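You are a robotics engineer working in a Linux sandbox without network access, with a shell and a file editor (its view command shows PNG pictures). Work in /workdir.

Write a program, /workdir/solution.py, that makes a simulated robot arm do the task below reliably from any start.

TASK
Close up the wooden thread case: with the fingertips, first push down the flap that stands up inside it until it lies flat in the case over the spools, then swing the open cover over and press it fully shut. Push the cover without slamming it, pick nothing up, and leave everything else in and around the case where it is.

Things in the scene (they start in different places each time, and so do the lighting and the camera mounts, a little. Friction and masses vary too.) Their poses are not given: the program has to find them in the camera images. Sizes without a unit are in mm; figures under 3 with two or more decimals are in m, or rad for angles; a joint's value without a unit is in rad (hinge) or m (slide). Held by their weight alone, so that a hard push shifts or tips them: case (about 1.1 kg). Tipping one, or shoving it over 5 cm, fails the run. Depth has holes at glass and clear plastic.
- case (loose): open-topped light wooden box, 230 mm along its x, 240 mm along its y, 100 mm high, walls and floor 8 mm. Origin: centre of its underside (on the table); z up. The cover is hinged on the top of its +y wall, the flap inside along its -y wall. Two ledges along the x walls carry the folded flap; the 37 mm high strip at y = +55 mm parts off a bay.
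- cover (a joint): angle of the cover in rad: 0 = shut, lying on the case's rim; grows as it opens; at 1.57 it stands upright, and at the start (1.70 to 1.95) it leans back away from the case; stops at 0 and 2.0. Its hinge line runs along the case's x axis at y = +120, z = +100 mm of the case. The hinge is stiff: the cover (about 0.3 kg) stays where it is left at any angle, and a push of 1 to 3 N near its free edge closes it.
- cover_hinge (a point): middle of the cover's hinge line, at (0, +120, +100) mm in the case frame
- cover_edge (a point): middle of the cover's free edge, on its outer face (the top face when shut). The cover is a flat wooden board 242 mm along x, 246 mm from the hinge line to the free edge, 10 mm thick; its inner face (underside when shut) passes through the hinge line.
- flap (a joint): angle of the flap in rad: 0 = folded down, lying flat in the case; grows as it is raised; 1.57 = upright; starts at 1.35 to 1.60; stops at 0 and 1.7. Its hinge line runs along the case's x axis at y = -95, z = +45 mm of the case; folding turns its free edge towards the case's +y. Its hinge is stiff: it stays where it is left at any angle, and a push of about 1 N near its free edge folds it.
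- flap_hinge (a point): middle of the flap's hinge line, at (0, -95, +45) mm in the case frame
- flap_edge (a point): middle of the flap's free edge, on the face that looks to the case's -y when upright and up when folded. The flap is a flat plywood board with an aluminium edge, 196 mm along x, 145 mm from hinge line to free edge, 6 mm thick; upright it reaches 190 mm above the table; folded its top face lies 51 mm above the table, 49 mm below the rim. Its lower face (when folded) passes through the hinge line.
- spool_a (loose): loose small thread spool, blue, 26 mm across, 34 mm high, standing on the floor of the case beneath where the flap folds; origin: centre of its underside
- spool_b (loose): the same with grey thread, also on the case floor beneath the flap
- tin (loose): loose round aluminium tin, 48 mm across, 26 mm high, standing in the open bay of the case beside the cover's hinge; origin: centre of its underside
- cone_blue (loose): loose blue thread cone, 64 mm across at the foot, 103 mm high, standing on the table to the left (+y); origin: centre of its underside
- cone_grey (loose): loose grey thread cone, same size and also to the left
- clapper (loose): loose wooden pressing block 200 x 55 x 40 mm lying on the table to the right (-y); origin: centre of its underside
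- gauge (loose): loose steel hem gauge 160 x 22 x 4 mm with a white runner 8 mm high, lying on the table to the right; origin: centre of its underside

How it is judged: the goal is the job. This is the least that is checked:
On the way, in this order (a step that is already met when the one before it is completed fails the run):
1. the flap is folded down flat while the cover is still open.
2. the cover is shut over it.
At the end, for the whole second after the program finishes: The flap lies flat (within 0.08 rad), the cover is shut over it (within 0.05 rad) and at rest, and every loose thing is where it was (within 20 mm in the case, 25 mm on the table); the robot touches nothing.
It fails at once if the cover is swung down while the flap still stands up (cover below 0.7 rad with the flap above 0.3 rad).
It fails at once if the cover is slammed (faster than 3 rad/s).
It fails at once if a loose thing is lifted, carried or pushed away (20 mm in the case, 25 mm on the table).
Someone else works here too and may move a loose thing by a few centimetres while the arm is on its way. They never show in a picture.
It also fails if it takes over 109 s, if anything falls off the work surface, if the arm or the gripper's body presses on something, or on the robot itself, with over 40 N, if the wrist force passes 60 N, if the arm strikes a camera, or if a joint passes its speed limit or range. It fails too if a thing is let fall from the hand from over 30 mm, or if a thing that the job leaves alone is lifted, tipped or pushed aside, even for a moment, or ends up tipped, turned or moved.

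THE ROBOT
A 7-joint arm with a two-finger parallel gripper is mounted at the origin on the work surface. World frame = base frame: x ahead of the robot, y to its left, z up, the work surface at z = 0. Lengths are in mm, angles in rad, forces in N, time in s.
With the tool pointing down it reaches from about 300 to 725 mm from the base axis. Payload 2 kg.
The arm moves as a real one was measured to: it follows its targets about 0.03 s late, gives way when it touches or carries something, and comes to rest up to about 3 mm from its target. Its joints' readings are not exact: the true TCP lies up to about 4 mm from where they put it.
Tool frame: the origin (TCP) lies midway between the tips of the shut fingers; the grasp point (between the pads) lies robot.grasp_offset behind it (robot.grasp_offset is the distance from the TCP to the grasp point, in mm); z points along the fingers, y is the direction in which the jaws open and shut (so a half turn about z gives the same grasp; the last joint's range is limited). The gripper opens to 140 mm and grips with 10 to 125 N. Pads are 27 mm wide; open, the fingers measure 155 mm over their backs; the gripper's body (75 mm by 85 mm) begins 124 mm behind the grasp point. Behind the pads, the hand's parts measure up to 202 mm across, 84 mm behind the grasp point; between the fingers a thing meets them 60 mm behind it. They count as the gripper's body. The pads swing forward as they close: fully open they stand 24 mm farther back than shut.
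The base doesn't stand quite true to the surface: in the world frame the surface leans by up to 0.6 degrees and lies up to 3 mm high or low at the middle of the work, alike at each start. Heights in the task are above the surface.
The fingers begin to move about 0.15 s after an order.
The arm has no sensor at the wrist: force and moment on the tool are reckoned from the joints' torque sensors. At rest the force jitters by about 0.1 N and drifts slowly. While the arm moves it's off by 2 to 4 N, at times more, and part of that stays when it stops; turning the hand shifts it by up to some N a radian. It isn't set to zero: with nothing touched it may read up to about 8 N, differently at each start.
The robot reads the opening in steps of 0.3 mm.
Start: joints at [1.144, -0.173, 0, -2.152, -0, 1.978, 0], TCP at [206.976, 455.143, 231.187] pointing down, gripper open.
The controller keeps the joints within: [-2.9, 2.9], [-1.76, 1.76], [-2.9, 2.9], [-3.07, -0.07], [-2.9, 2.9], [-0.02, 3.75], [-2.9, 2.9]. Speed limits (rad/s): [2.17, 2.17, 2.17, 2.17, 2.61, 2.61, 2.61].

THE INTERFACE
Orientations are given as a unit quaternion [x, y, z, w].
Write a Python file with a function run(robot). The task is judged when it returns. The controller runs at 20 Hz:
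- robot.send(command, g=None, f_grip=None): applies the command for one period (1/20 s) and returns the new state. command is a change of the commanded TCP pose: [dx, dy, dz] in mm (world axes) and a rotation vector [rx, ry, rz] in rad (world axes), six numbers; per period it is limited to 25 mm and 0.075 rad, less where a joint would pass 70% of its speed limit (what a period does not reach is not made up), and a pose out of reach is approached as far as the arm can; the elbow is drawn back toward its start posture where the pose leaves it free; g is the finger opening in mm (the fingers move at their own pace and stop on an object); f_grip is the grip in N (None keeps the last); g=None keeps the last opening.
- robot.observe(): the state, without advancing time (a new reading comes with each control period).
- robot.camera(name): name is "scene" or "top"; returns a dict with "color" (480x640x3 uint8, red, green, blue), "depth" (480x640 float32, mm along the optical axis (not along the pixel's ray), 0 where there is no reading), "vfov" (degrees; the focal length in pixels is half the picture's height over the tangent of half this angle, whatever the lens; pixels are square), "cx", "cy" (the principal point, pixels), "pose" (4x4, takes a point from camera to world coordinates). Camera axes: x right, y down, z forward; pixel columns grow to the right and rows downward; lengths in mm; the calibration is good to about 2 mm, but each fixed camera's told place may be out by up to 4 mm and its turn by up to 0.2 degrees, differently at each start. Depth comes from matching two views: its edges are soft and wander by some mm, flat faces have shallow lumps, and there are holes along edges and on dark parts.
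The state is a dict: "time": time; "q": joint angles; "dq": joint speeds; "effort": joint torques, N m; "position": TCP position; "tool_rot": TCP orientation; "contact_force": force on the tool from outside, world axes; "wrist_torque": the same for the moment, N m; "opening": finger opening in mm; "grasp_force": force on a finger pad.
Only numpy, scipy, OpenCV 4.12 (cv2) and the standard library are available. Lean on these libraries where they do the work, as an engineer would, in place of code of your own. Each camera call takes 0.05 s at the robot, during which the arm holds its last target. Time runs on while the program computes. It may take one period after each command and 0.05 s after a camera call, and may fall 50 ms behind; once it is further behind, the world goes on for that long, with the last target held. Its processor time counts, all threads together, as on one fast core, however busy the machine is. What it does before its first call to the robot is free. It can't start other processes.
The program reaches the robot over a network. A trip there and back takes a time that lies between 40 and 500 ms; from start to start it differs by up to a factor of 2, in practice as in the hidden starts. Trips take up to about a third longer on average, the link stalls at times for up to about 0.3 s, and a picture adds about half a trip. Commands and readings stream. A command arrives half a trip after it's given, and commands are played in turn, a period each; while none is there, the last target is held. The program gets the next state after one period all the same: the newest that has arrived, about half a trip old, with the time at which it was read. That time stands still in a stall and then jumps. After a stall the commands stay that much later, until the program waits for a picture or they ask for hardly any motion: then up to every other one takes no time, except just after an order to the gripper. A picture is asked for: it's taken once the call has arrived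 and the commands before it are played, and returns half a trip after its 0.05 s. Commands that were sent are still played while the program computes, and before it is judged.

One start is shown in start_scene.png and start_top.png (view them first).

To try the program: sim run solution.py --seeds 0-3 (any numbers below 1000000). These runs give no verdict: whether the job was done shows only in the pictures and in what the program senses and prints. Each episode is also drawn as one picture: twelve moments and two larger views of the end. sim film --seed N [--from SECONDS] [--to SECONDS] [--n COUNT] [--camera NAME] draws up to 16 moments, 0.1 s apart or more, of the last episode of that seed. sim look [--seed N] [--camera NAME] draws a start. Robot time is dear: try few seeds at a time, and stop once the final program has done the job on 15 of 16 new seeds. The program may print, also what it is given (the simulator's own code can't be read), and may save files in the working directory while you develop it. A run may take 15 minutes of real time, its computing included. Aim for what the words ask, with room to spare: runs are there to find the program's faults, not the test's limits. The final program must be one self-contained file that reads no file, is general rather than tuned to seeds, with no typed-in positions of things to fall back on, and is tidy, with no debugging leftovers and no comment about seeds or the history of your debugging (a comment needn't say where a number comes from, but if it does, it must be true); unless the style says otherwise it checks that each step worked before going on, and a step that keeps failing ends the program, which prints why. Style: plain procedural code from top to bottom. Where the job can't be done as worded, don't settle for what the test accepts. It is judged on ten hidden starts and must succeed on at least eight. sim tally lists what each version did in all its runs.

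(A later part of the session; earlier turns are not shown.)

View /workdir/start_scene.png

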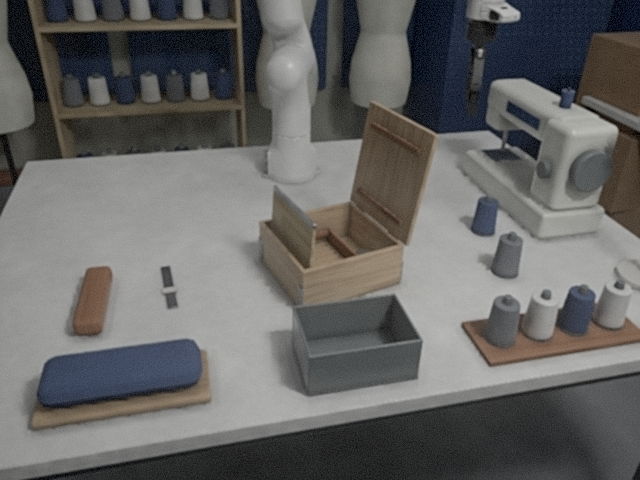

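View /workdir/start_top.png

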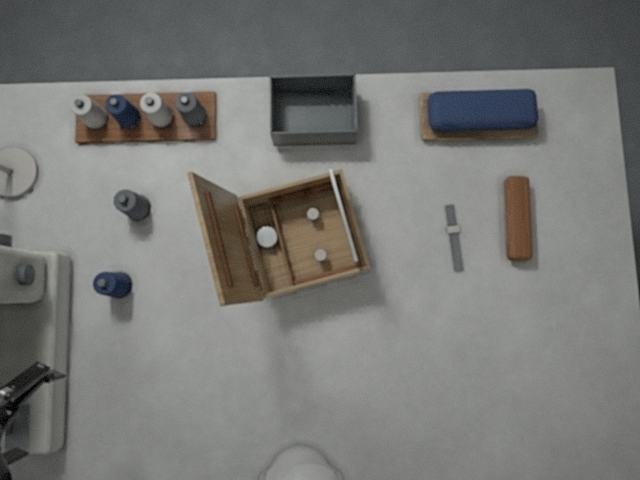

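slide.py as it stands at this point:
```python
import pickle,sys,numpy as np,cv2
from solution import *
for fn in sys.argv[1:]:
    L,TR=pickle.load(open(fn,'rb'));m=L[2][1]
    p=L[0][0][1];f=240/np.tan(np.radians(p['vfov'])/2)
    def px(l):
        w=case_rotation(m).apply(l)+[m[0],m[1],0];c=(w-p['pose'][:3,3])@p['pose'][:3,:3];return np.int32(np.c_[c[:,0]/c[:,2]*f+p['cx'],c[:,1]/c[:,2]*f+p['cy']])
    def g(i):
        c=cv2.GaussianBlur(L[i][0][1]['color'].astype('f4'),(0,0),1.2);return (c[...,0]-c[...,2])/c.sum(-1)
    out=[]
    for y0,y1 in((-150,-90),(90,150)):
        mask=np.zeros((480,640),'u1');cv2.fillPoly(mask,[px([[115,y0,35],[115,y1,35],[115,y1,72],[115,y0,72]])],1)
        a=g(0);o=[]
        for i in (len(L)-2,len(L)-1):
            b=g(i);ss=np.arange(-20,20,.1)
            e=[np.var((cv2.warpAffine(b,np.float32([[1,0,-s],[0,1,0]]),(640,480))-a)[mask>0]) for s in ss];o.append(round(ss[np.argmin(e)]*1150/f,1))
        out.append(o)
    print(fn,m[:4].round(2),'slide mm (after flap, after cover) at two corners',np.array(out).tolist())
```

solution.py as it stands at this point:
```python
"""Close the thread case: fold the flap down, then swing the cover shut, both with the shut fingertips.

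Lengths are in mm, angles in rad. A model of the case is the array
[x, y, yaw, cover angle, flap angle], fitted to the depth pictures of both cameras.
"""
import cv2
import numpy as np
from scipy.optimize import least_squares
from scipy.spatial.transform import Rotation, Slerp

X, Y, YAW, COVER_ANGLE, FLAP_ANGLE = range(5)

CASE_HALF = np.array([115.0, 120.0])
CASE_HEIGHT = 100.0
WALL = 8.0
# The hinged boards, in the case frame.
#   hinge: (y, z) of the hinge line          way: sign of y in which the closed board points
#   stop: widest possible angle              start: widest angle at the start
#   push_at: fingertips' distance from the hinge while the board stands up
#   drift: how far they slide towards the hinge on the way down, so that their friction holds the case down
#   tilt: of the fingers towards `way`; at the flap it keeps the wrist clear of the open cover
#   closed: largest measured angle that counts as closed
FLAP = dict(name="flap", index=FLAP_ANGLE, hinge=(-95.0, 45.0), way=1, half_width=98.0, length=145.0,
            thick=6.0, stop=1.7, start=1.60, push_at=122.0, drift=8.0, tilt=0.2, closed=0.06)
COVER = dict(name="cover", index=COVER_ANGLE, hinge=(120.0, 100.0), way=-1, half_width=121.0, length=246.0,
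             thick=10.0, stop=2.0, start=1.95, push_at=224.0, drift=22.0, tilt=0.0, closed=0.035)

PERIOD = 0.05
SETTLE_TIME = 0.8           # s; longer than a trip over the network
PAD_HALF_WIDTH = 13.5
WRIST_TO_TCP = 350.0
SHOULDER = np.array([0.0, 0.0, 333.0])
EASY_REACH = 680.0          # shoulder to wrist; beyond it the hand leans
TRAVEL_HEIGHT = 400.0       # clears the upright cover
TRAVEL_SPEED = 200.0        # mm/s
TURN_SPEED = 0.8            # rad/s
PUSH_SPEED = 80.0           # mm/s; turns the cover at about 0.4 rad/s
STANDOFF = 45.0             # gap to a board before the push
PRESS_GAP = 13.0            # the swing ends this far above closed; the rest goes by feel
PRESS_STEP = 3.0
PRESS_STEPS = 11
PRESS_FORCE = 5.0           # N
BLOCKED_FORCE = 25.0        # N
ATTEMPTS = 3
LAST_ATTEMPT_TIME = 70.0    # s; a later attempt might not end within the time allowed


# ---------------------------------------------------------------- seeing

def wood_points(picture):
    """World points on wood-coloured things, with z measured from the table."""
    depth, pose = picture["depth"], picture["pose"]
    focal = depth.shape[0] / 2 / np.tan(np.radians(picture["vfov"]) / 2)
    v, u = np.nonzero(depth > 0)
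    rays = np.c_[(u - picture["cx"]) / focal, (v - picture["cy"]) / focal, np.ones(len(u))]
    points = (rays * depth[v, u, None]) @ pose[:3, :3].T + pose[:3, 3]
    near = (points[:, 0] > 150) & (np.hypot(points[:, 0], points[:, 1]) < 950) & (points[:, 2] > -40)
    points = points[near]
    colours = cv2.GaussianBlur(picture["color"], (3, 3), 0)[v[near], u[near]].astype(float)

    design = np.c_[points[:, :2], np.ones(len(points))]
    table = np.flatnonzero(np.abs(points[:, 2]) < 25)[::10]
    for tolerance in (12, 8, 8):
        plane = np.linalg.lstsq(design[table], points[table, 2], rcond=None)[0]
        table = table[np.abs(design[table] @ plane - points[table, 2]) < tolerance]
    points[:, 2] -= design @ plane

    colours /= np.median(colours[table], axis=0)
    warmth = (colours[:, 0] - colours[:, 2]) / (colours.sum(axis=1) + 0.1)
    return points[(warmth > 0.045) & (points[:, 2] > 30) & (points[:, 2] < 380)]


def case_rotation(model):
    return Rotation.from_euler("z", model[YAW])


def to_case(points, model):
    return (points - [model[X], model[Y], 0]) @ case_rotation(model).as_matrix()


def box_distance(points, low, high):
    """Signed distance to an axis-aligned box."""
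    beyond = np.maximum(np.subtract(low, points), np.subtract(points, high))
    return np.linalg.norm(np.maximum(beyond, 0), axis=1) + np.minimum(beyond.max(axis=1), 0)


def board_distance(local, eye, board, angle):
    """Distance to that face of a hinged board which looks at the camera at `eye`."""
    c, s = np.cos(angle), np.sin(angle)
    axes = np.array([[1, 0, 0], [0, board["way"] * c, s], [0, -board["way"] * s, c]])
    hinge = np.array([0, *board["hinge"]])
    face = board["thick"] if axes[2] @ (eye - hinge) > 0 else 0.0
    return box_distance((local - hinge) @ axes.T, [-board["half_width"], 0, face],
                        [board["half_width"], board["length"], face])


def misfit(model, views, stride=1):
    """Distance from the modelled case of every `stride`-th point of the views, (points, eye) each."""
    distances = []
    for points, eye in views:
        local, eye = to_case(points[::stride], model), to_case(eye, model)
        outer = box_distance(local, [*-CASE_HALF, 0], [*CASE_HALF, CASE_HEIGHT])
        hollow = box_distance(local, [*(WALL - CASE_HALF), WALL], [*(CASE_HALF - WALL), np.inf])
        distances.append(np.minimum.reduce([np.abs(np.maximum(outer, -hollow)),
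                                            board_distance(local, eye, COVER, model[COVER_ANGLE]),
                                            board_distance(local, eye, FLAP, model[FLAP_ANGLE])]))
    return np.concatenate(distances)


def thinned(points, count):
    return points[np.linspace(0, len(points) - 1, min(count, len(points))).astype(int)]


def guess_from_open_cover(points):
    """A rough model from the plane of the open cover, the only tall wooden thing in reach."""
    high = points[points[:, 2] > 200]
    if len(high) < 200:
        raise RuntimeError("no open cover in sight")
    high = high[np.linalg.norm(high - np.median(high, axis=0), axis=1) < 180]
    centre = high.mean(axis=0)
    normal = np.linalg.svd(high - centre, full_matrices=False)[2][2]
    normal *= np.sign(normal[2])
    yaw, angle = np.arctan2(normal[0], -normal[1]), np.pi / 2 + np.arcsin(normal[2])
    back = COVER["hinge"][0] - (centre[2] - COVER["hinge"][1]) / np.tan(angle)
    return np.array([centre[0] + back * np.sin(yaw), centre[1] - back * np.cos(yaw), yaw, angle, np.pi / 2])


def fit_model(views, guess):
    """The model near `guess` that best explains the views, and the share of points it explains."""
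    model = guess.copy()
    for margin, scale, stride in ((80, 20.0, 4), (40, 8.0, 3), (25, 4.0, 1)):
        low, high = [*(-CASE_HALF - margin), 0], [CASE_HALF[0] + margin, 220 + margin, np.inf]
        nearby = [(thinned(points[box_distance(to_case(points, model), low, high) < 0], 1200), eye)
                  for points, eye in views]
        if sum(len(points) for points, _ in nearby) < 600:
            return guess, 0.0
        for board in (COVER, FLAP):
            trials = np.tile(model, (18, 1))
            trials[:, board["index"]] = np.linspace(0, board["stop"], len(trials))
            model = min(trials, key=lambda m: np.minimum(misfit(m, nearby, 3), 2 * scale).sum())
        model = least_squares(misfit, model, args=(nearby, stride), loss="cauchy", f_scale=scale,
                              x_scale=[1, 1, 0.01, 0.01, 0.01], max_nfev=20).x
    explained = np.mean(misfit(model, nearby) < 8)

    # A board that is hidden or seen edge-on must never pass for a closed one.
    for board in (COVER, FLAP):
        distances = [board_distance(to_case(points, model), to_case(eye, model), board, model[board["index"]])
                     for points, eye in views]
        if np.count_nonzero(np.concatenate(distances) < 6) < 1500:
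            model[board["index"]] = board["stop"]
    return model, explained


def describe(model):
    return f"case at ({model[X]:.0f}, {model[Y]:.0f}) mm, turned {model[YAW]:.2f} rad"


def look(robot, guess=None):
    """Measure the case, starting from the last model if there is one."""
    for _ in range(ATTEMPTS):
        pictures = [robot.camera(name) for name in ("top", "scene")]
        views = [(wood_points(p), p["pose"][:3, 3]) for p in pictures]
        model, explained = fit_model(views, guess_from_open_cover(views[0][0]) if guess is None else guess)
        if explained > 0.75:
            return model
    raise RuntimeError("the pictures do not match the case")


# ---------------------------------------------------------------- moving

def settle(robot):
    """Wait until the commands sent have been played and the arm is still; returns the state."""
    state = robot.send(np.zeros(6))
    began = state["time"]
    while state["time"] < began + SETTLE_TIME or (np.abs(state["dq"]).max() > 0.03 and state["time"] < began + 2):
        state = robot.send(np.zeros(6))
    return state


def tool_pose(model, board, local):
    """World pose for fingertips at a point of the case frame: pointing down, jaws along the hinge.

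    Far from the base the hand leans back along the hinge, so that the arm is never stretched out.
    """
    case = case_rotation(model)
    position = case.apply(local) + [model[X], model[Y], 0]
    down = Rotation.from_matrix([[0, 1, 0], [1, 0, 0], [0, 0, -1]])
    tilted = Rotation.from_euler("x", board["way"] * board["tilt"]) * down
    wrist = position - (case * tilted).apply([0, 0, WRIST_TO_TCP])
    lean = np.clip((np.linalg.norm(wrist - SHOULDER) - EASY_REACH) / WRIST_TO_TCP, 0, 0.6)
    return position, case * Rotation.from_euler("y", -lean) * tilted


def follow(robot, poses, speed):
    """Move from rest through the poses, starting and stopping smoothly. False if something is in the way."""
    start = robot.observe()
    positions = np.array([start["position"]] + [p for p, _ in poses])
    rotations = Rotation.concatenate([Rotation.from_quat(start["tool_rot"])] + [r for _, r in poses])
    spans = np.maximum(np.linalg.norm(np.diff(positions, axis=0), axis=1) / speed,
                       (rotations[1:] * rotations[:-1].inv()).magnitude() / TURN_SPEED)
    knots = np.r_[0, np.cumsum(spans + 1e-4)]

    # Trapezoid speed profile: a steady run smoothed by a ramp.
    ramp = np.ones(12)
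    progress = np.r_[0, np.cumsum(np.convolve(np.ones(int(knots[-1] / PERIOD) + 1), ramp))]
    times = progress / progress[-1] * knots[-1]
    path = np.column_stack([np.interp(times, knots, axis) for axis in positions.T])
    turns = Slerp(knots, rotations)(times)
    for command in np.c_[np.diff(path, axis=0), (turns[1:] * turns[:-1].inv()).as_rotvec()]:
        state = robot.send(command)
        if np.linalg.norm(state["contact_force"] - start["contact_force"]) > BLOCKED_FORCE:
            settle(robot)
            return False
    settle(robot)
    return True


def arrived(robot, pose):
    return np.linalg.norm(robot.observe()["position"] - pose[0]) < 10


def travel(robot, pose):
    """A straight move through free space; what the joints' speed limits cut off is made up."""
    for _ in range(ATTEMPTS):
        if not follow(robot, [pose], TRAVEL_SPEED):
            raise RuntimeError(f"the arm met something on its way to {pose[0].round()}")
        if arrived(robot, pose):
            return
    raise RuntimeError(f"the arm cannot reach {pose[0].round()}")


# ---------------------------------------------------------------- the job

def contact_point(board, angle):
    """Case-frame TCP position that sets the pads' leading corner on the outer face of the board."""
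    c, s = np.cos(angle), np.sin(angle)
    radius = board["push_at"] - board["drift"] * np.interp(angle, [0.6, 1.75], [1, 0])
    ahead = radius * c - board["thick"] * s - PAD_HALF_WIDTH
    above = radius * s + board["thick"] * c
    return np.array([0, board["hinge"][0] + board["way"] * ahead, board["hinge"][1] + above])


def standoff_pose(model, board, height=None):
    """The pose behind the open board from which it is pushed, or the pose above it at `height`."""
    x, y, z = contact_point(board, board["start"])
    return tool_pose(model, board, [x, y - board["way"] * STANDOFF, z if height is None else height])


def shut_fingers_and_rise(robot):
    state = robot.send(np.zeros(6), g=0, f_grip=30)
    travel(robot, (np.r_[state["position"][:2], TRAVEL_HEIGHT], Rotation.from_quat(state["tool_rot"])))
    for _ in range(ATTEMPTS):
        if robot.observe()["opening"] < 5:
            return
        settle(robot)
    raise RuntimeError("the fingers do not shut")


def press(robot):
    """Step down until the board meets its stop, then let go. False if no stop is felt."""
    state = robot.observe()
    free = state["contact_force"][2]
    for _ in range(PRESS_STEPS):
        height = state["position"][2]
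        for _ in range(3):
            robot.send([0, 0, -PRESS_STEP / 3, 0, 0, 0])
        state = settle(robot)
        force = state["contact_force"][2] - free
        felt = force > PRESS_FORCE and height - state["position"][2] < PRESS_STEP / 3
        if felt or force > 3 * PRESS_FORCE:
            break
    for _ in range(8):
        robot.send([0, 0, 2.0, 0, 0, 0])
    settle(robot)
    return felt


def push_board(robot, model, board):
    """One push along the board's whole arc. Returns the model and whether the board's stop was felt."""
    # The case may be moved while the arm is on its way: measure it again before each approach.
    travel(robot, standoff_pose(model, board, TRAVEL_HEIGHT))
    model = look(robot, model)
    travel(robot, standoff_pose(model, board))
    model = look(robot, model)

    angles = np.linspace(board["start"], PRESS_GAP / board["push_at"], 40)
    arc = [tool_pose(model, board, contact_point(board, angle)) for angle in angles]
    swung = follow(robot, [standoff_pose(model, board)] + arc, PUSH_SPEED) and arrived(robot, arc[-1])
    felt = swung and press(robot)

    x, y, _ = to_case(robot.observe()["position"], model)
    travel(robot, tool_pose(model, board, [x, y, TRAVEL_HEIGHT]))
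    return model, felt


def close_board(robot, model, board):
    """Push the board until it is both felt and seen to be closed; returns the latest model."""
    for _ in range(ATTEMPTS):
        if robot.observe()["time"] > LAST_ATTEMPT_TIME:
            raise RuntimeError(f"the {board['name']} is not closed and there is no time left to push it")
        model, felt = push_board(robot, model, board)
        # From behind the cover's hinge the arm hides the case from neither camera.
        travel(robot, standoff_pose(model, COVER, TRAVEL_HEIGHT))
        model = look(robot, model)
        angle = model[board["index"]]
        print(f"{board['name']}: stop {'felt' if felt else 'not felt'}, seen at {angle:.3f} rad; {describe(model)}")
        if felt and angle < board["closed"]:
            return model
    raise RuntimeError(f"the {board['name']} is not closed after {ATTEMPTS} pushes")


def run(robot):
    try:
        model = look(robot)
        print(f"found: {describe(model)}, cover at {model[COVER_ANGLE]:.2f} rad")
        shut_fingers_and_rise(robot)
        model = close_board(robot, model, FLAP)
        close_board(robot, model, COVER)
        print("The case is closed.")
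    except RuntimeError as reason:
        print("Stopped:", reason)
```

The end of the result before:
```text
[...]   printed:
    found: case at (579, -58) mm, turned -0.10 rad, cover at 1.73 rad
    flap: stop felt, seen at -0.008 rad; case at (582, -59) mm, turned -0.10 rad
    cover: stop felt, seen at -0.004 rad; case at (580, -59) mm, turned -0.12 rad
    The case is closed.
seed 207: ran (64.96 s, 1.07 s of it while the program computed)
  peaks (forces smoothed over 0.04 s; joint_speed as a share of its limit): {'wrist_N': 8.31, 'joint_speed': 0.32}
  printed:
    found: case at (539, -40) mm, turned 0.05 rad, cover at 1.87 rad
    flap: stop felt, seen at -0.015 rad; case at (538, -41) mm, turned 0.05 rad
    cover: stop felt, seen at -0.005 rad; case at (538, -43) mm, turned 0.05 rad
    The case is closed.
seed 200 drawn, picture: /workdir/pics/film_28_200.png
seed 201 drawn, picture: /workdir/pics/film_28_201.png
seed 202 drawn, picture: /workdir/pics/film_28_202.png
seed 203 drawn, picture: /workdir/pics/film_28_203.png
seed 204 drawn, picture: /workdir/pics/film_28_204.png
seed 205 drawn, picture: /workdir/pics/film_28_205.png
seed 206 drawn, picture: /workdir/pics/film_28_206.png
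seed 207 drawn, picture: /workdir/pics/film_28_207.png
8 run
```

```bash
cd /workdir; sim film --seed 201 --from 41 --to 47 --n 16 --camera scene; cat > probe.py <<'E'
import sys,os,pickle;sys.path.insert(0,'/workdir')
import numpy as np
exec(open('/workdir/solution.py').read().replace('def run(','def main('))
class R:
    def __init__(s,r): s.r=r;s.tr=[];s.p=[]
    def send(s,*a,**k):
        st=s.r.send(*a,**k);s.tr.append(st);return st
    def observe(s): return s.r.observe()
    def camera(s,n):
        c=s.r.camera(n);s.p.append(c);return c
def run(robot):
    global look
    r=R(robot);L=[];l0=look
    def look(rb,g=None):
        m=l0(rb,g);L.append((r.p[-2:],m));return m
    main(r)
    pickle.dump((L,r.tr),open("data/p_%d_%d.pkl"%(L[0][1][0],L[0][1][1]),'wb'))
E
```

```text
picture: /workdir/pics/part_2_201.png
```

View /workdir/pics/part_2_201.png

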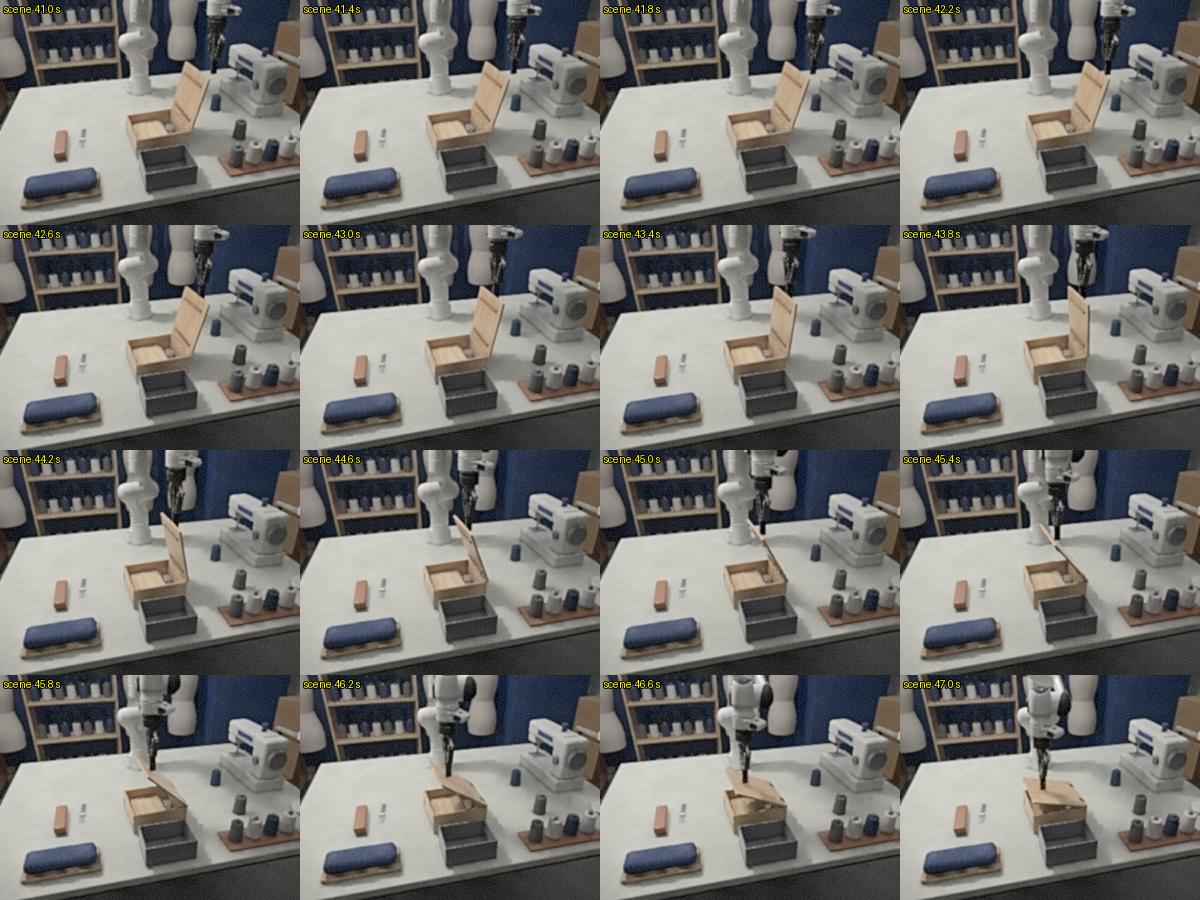

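```bash
cd /workdir; cat > ft.py <<'E'
import cv2,numpy as np,sys
im=cv2.imread(sys.argv[1]).astype('f4');x0,x1,y0,y1=map(int,sys.argv[2:6])
F=[im[r*225:(r+1)*225,c*300:(c+1)*300] for r in range(im.shape[0]//225) for c in range(4)]
g=lambda c:cv2.GaussianBlur((c[...,2]-c[...,0])/(c.sum(-1)+1),(0,0),.8)
a=g(F[0]);ss=np.arange(-8,8,.05)
print([round(float(ss[np.argmin([np.var((cv2.warpAffine(g(f),np.float32([[1,0,-s],[0,1,0]]),(300,225))-a)[y0:y1,x0:x1]) for s in ss])])*4.4,1) for f in F])
E
python3 ft.py pics/part_2_201.png 118 133 128 142
```

```text
[-0.0, -0.0, -0.0, -0.0, -0.0, -4.6, -10.6, -10.6, -10.6, -10.6, -10.6, -10.6, -10.6, -10.3, -10.3, -10.6]
```

```bash
cd /workdir; mk(){ cat > $1.py <<E
import pickle
exec(open('/workdir/solution.py').read().replace('def run(','def main('))
np.set_printoptions(suppress=True)
def cp(a):
    r=np.interp(a,$2,$3);c,s=np.cos(a),np.sin(a)
    return np.array([0,120-(r*c-10*s-13.5),100+r*s+10*c])
def run(robot):
    m=look(robot);shut_fingers_and_rise(robot);travel(robot,standoff_pose(m,COVER,400))
    so=cp(1.95)+[0,30,0]
    travel(robot,tool_pose(m,COVER,so));p0=[robot.camera(n) for n in('top','scene')]
    send=robot.send;T=[]
    class R:
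        observe=staticmethod(robot.observe)
        def send(s,c):
            T.append(send(c));return T[-1]
    follow(R(),[tool_pose(m,COVER,cp(a)) for a in np.linspace(1.95,1.3,20)],$4)
    p1=[robot.camera(n) for n in('top','scene')]
    pickle.dump(([(p0,m)]*3+[(p1,m)],T),open('data/$1.pkl','wb'))
    for i in range(0,len(T)-4,$5): print(to_case(T[i]['position'],m).round(),(np.mean([t['contact_force']-T[0]['contact_force'] for t in T[i:i+$5]],0)@case_rotation(m).as_matrix()).round(1))
E
sim run $1.py --seeds 201; python3 slide.py data/$1.pkl; }
mk pa "[0.6,1.75]" "[202,224]" 80 4
mk pb "[0.6,1.62,1.95]" "[204,226,216]" 80 4
mk pc "[0.6,1.75]" "[202,224]" 30 10
```

```text
seed 201: ran (17.47 s, 0.15 s of it while the program computed)
  peaks (forces smoothed over 0.04 s; joint_speed as a share of its limit): {'wrist_N': 3.54, 'joint_speed': 0.24}
  printed:
    [ -1. 256. 304.] [ 0.1  0.1 -0.1]
    [ -1. 256. 304.] [ 0.2  0.2 -0.2]
    [ -0. 255. 304.] [-1.1  1.9 -0.3]
    [  1. 247. 304.] [-1.9  3.5 -0.8]
    [  1. 234. 305.] [-1.1  2.3 -0.6]
    [  2. 218. 306.] [-1.3  1.4 -0.4]
    [  1. 205. 313.] [-2.5  4.  -2.1]
    [  1. 193. 316.] [-2.   3.4 -2.7]
    [  1. 176. 319.] [-1.   4.1 -0.8]
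    [  1. 161. 321.] [-1.8  4.1  1.4]
    [  1. 144. 322.] [-1.9  4.3  2.9]
    [  1. 130. 322.] [-1.6  3.   3. ]
    [  1. 112. 319.] [-2.3  3.7  2.2]
    [  1.  98. 315.] [-2.2  3.9  2.8]
    [  1.  90. 313.] [-1.3  2.2  1.4]
    [  1.  86. 312.] [-0.4  1.7  1.3]
    [  1.  86. 312.] [-0.6  1.9  0.8]
    [  1.  86. 311.] [-0.9  2.1  0.7]
    [  1.  86. 311.] [-1.4  2.3  0.9]
seed 201 drawn, picture: /workdir/pics/film_29_201.png
1 run
data/pa.pkl [ 5.9207e+02 -3.6180e+01  6.0000e-02  1.8500e+00] slide mm (after flap, after cover) at two corners [[0.0, -9.2], [0.0, -10.4]]
seed 201: ran (17.48 s, 0.15 s of it while the program computed)
  peaks (forces smoothed over 0.04 s; joint_speed as a share of its limit): {'wrist_N': 3.23, 'joint_speed': 0.24}
  printed:
    [ -0. 253. 296.] [-0.   0.1 -0. ]
    [ -0. 253. 296.] [0.2 0.8 0.1]
    [ -0. 252. 297.] [-1.4  2.2  0. ]
    [  1. 244. 297.] [-0.5  3.1 -0.7]
    [  1. 231. 297.] [-1.5  2.1  0.1]
    [  2. 215. 299.] [-2.3  0.6 -1.1]
    [  1. 204. 308.] [-2.3  3.9 -2.1]
    [  1. 190. 313.] [-1.6  2.6 -2.5]
    [  1. 174. 319.] [-1.1  3.  -2.7]
    [  1. 158. 323.] [-1.8  3.2 -0.4]
    [  1. 143. 325.] [-2.6  3.7  2.4]
    [  1. 128. 325.] [-2.4  3.6  2.6]
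    [  1. 111. 323.] [-1.8  2.8  3. ]
    [  0.  97. 320.] [-1.3  3.6  2.3]
    [  0.  89. 317.] [-0.9  2.5  2.3]
    [  1.  85. 316.] [-0.9  2.3  1.9]
    [  1.  85. 315.] [-1.2  2.4  1.6]
    [  0.  85. 315.] [-1.7  2.8  1.8]
seed 201 drawn, picture: /workdir/pics/film_30_201.png
1 run
data/pb.pkl [ 5.9207e+02 -3.6180e+01  6.0000e-02  1.8500e+00] slide mm (after flap, after cover) at two corners [[0.0, -6.4], [0.0, -7.0]]
seed 201: ran (21.01 s, 0.15 s of it while the program computed)
  peaks (forces smoothed over 0.04 s; joint_speed as a share of its limit): {'wrist_N': 3.64, 'joint_speed': 0.24}
  printed:
    [ -1. 256. 304.] [ 0.1  0.3 -0. ]
    [ -0. 254. 304.] [-1.   2.7 -0.6]
    [  1. 242. 304.] [-1.9  1.6 -0.5]
    [  2. 226. 305.] [-1.1  1.1 -1. ]
    [  2. 212. 309.] [-1.9  2.2 -0.2]
    [  1. 201. 313.] [-1.3  3.4 -2. ]
    [  1. 186. 317.] [-2.   4.3 -1.2]
    [  1. 172. 320.] [-3.4  5.   0.5]
    [  1. 157. 322.] [-2.   4.4  1.4]
    [  1. 144. 322.] [-2.3  5.8  2.5]
    [  1. 129. 321.] [-1.   4.6  2.5]
    [  1. 114. 319.] [-1.8  4.1  2.3]
    [  1. 100. 316.] [-2.2  2.9  2. ]
    [  1.  88. 313.] [-1.7  2.7  3.1]
    [  1.  87. 312.] [-2.1  2.2  2.9]
seed 201 drawn, picture: /workdir/pics/film_31_201.png
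1 run
data/pc.pkl [ 5.9207e+02 -3.6180e+01  6.0000e-02  1.8500e+00] slide mm (after flap, after cover) at two corners [[0.0, 0.0], [0.0, -0.4]]
```

```bash
cd /workdir; python3 - <<'E'
s=open('solution.py').read()
s=s.replace('''#   push_at: fingertips' distance from the hinge while the board stands up
#   drift: how far they slide towards the hinge on the way down, so that their friction holds the case down
''','''#   push_at: fingertips' greatest distance from the hinge
#   drift: how far they slide from there towards the hinge on the way down
''')
s=s.replace('''PUSH_SPEED = 80.0           # mm/s; turns the cover at about 0.4 rad/s
''','''UPRIGHT_SPEED = 22.0        # mm/s; on an upright board the push is sideways, and a fast one slides the case
PUSH_SPEED = 80.0           # mm/s; turns the cover at about 0.4 rad/s
''')
s=s.replace("LAST_ATTEMPT_TIME = 70.0","LAST_ATTEMPT_TIME = 69.0")
s=s.replace('''    radius = board["push_at"] - board["drift"] * np.interp(angle, [0.6, 1.75], [1, 0])
''','''    # The pads rub outwards on a board that leans back, which helps to raise it,
    # and from there on towards the hinge, which holds the case down.
    radius = board["push_at"] - board["drift"] * np.interp(angle, [0.6, 1.75, 1.95], [1, 0, 0.25])
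''')
s=s.replace('''starting and stopping smoothly. False if something is in the way."""''','''starting and stopping smoothly. False if something is in the way.

    `speed` is one number, or one for the stretch up to each pose.
    """''')
s=s.replace('''    travel(robot, standoff_pose(model, board, TRAVEL_HEIGHT))
    model = look(robot, model)
    travel(robot, standoff_pose(model, board))
''','''    above = standoff_pose(model, board, TRAVEL_HEIGHT)
    if not arrived(robot, above):
        travel(robot, above)
        model = look(robot, model)
    travel(robot, standoff_pose(model, board))
''')
s=s.replace('''    swung = follow(robot, [standoff_pose(model, board)] + arc, PUSH_SPEED) and''','''    speeds = np.r_[UPRIGHT_SPEED, np.interp(angles, [1.1, 1.5], [PUSH_SPEED, UPRIGHT_SPEED])]
    swung = follow(robot, [standoff_pose(model, board)] + arc, speeds) and''')
open('solution.py','w').write(s)
E
sim run probe.py --seeds 200-201; python3 slide.py data/p_*.pkl
```

```text
seed 200: ran (72.4 s, 1.21 s of it while the program computed)
  peaks (forces smoothed over 0.04 s; joint_speed as a share of its limit): {'wrist_N': 10.16, 'joint_speed': 0.27}
  printed:
    found: case at (563, -16) mm, turned -0.19 rad, cover at 1.89 rad
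    flap: stop felt, seen at -0.011 rad; case at (560, -15) mm, turned -0.19 rad
    cover: stop felt, seen at -0.004 rad; case at (566, -21) mm, turned -0.19 rad
    The case is closed.
seed 201: ran (70.41 s, 1.07 s of it while the program computed)
  peaks (forces smoothed over 0.04 s; joint_speed as a share of its limit): {'wrist_N': 7.73, 'joint_speed': 0.32}
  printed:
    found: case at (592, -36) mm, turned 0.06 rad, cover at 1.85 rad
    flap: stop felt, seen at -0.008 rad; case at (594, -36) mm, turned 0.07 rad
    cover: stop felt, seen at -0.003 rad; case at (596, -36) mm, turned 0.06 rad
    The case is closed.
seed 200 drawn, picture: /workdir/pics/film_33_200.png
seed 201 drawn, picture: /workdir/pics/film_33_201.png
2 run
data/p_562_-15.pkl [ 5.6413e+02 -1.6190e+01 -1.8000e-01  1.8900e+00] slide mm (after flap, after cover) at two corners [[0.0, -0.4], [0.0, -0.4]]
data/p_592_-36.pkl [ 5.9264e+02 -3.5550e+01  6.0000e-02  1.8500e+00] slide mm (after flap, after cover) at two corners [[0.2, 0.2], [0.2, -0.2]]
```

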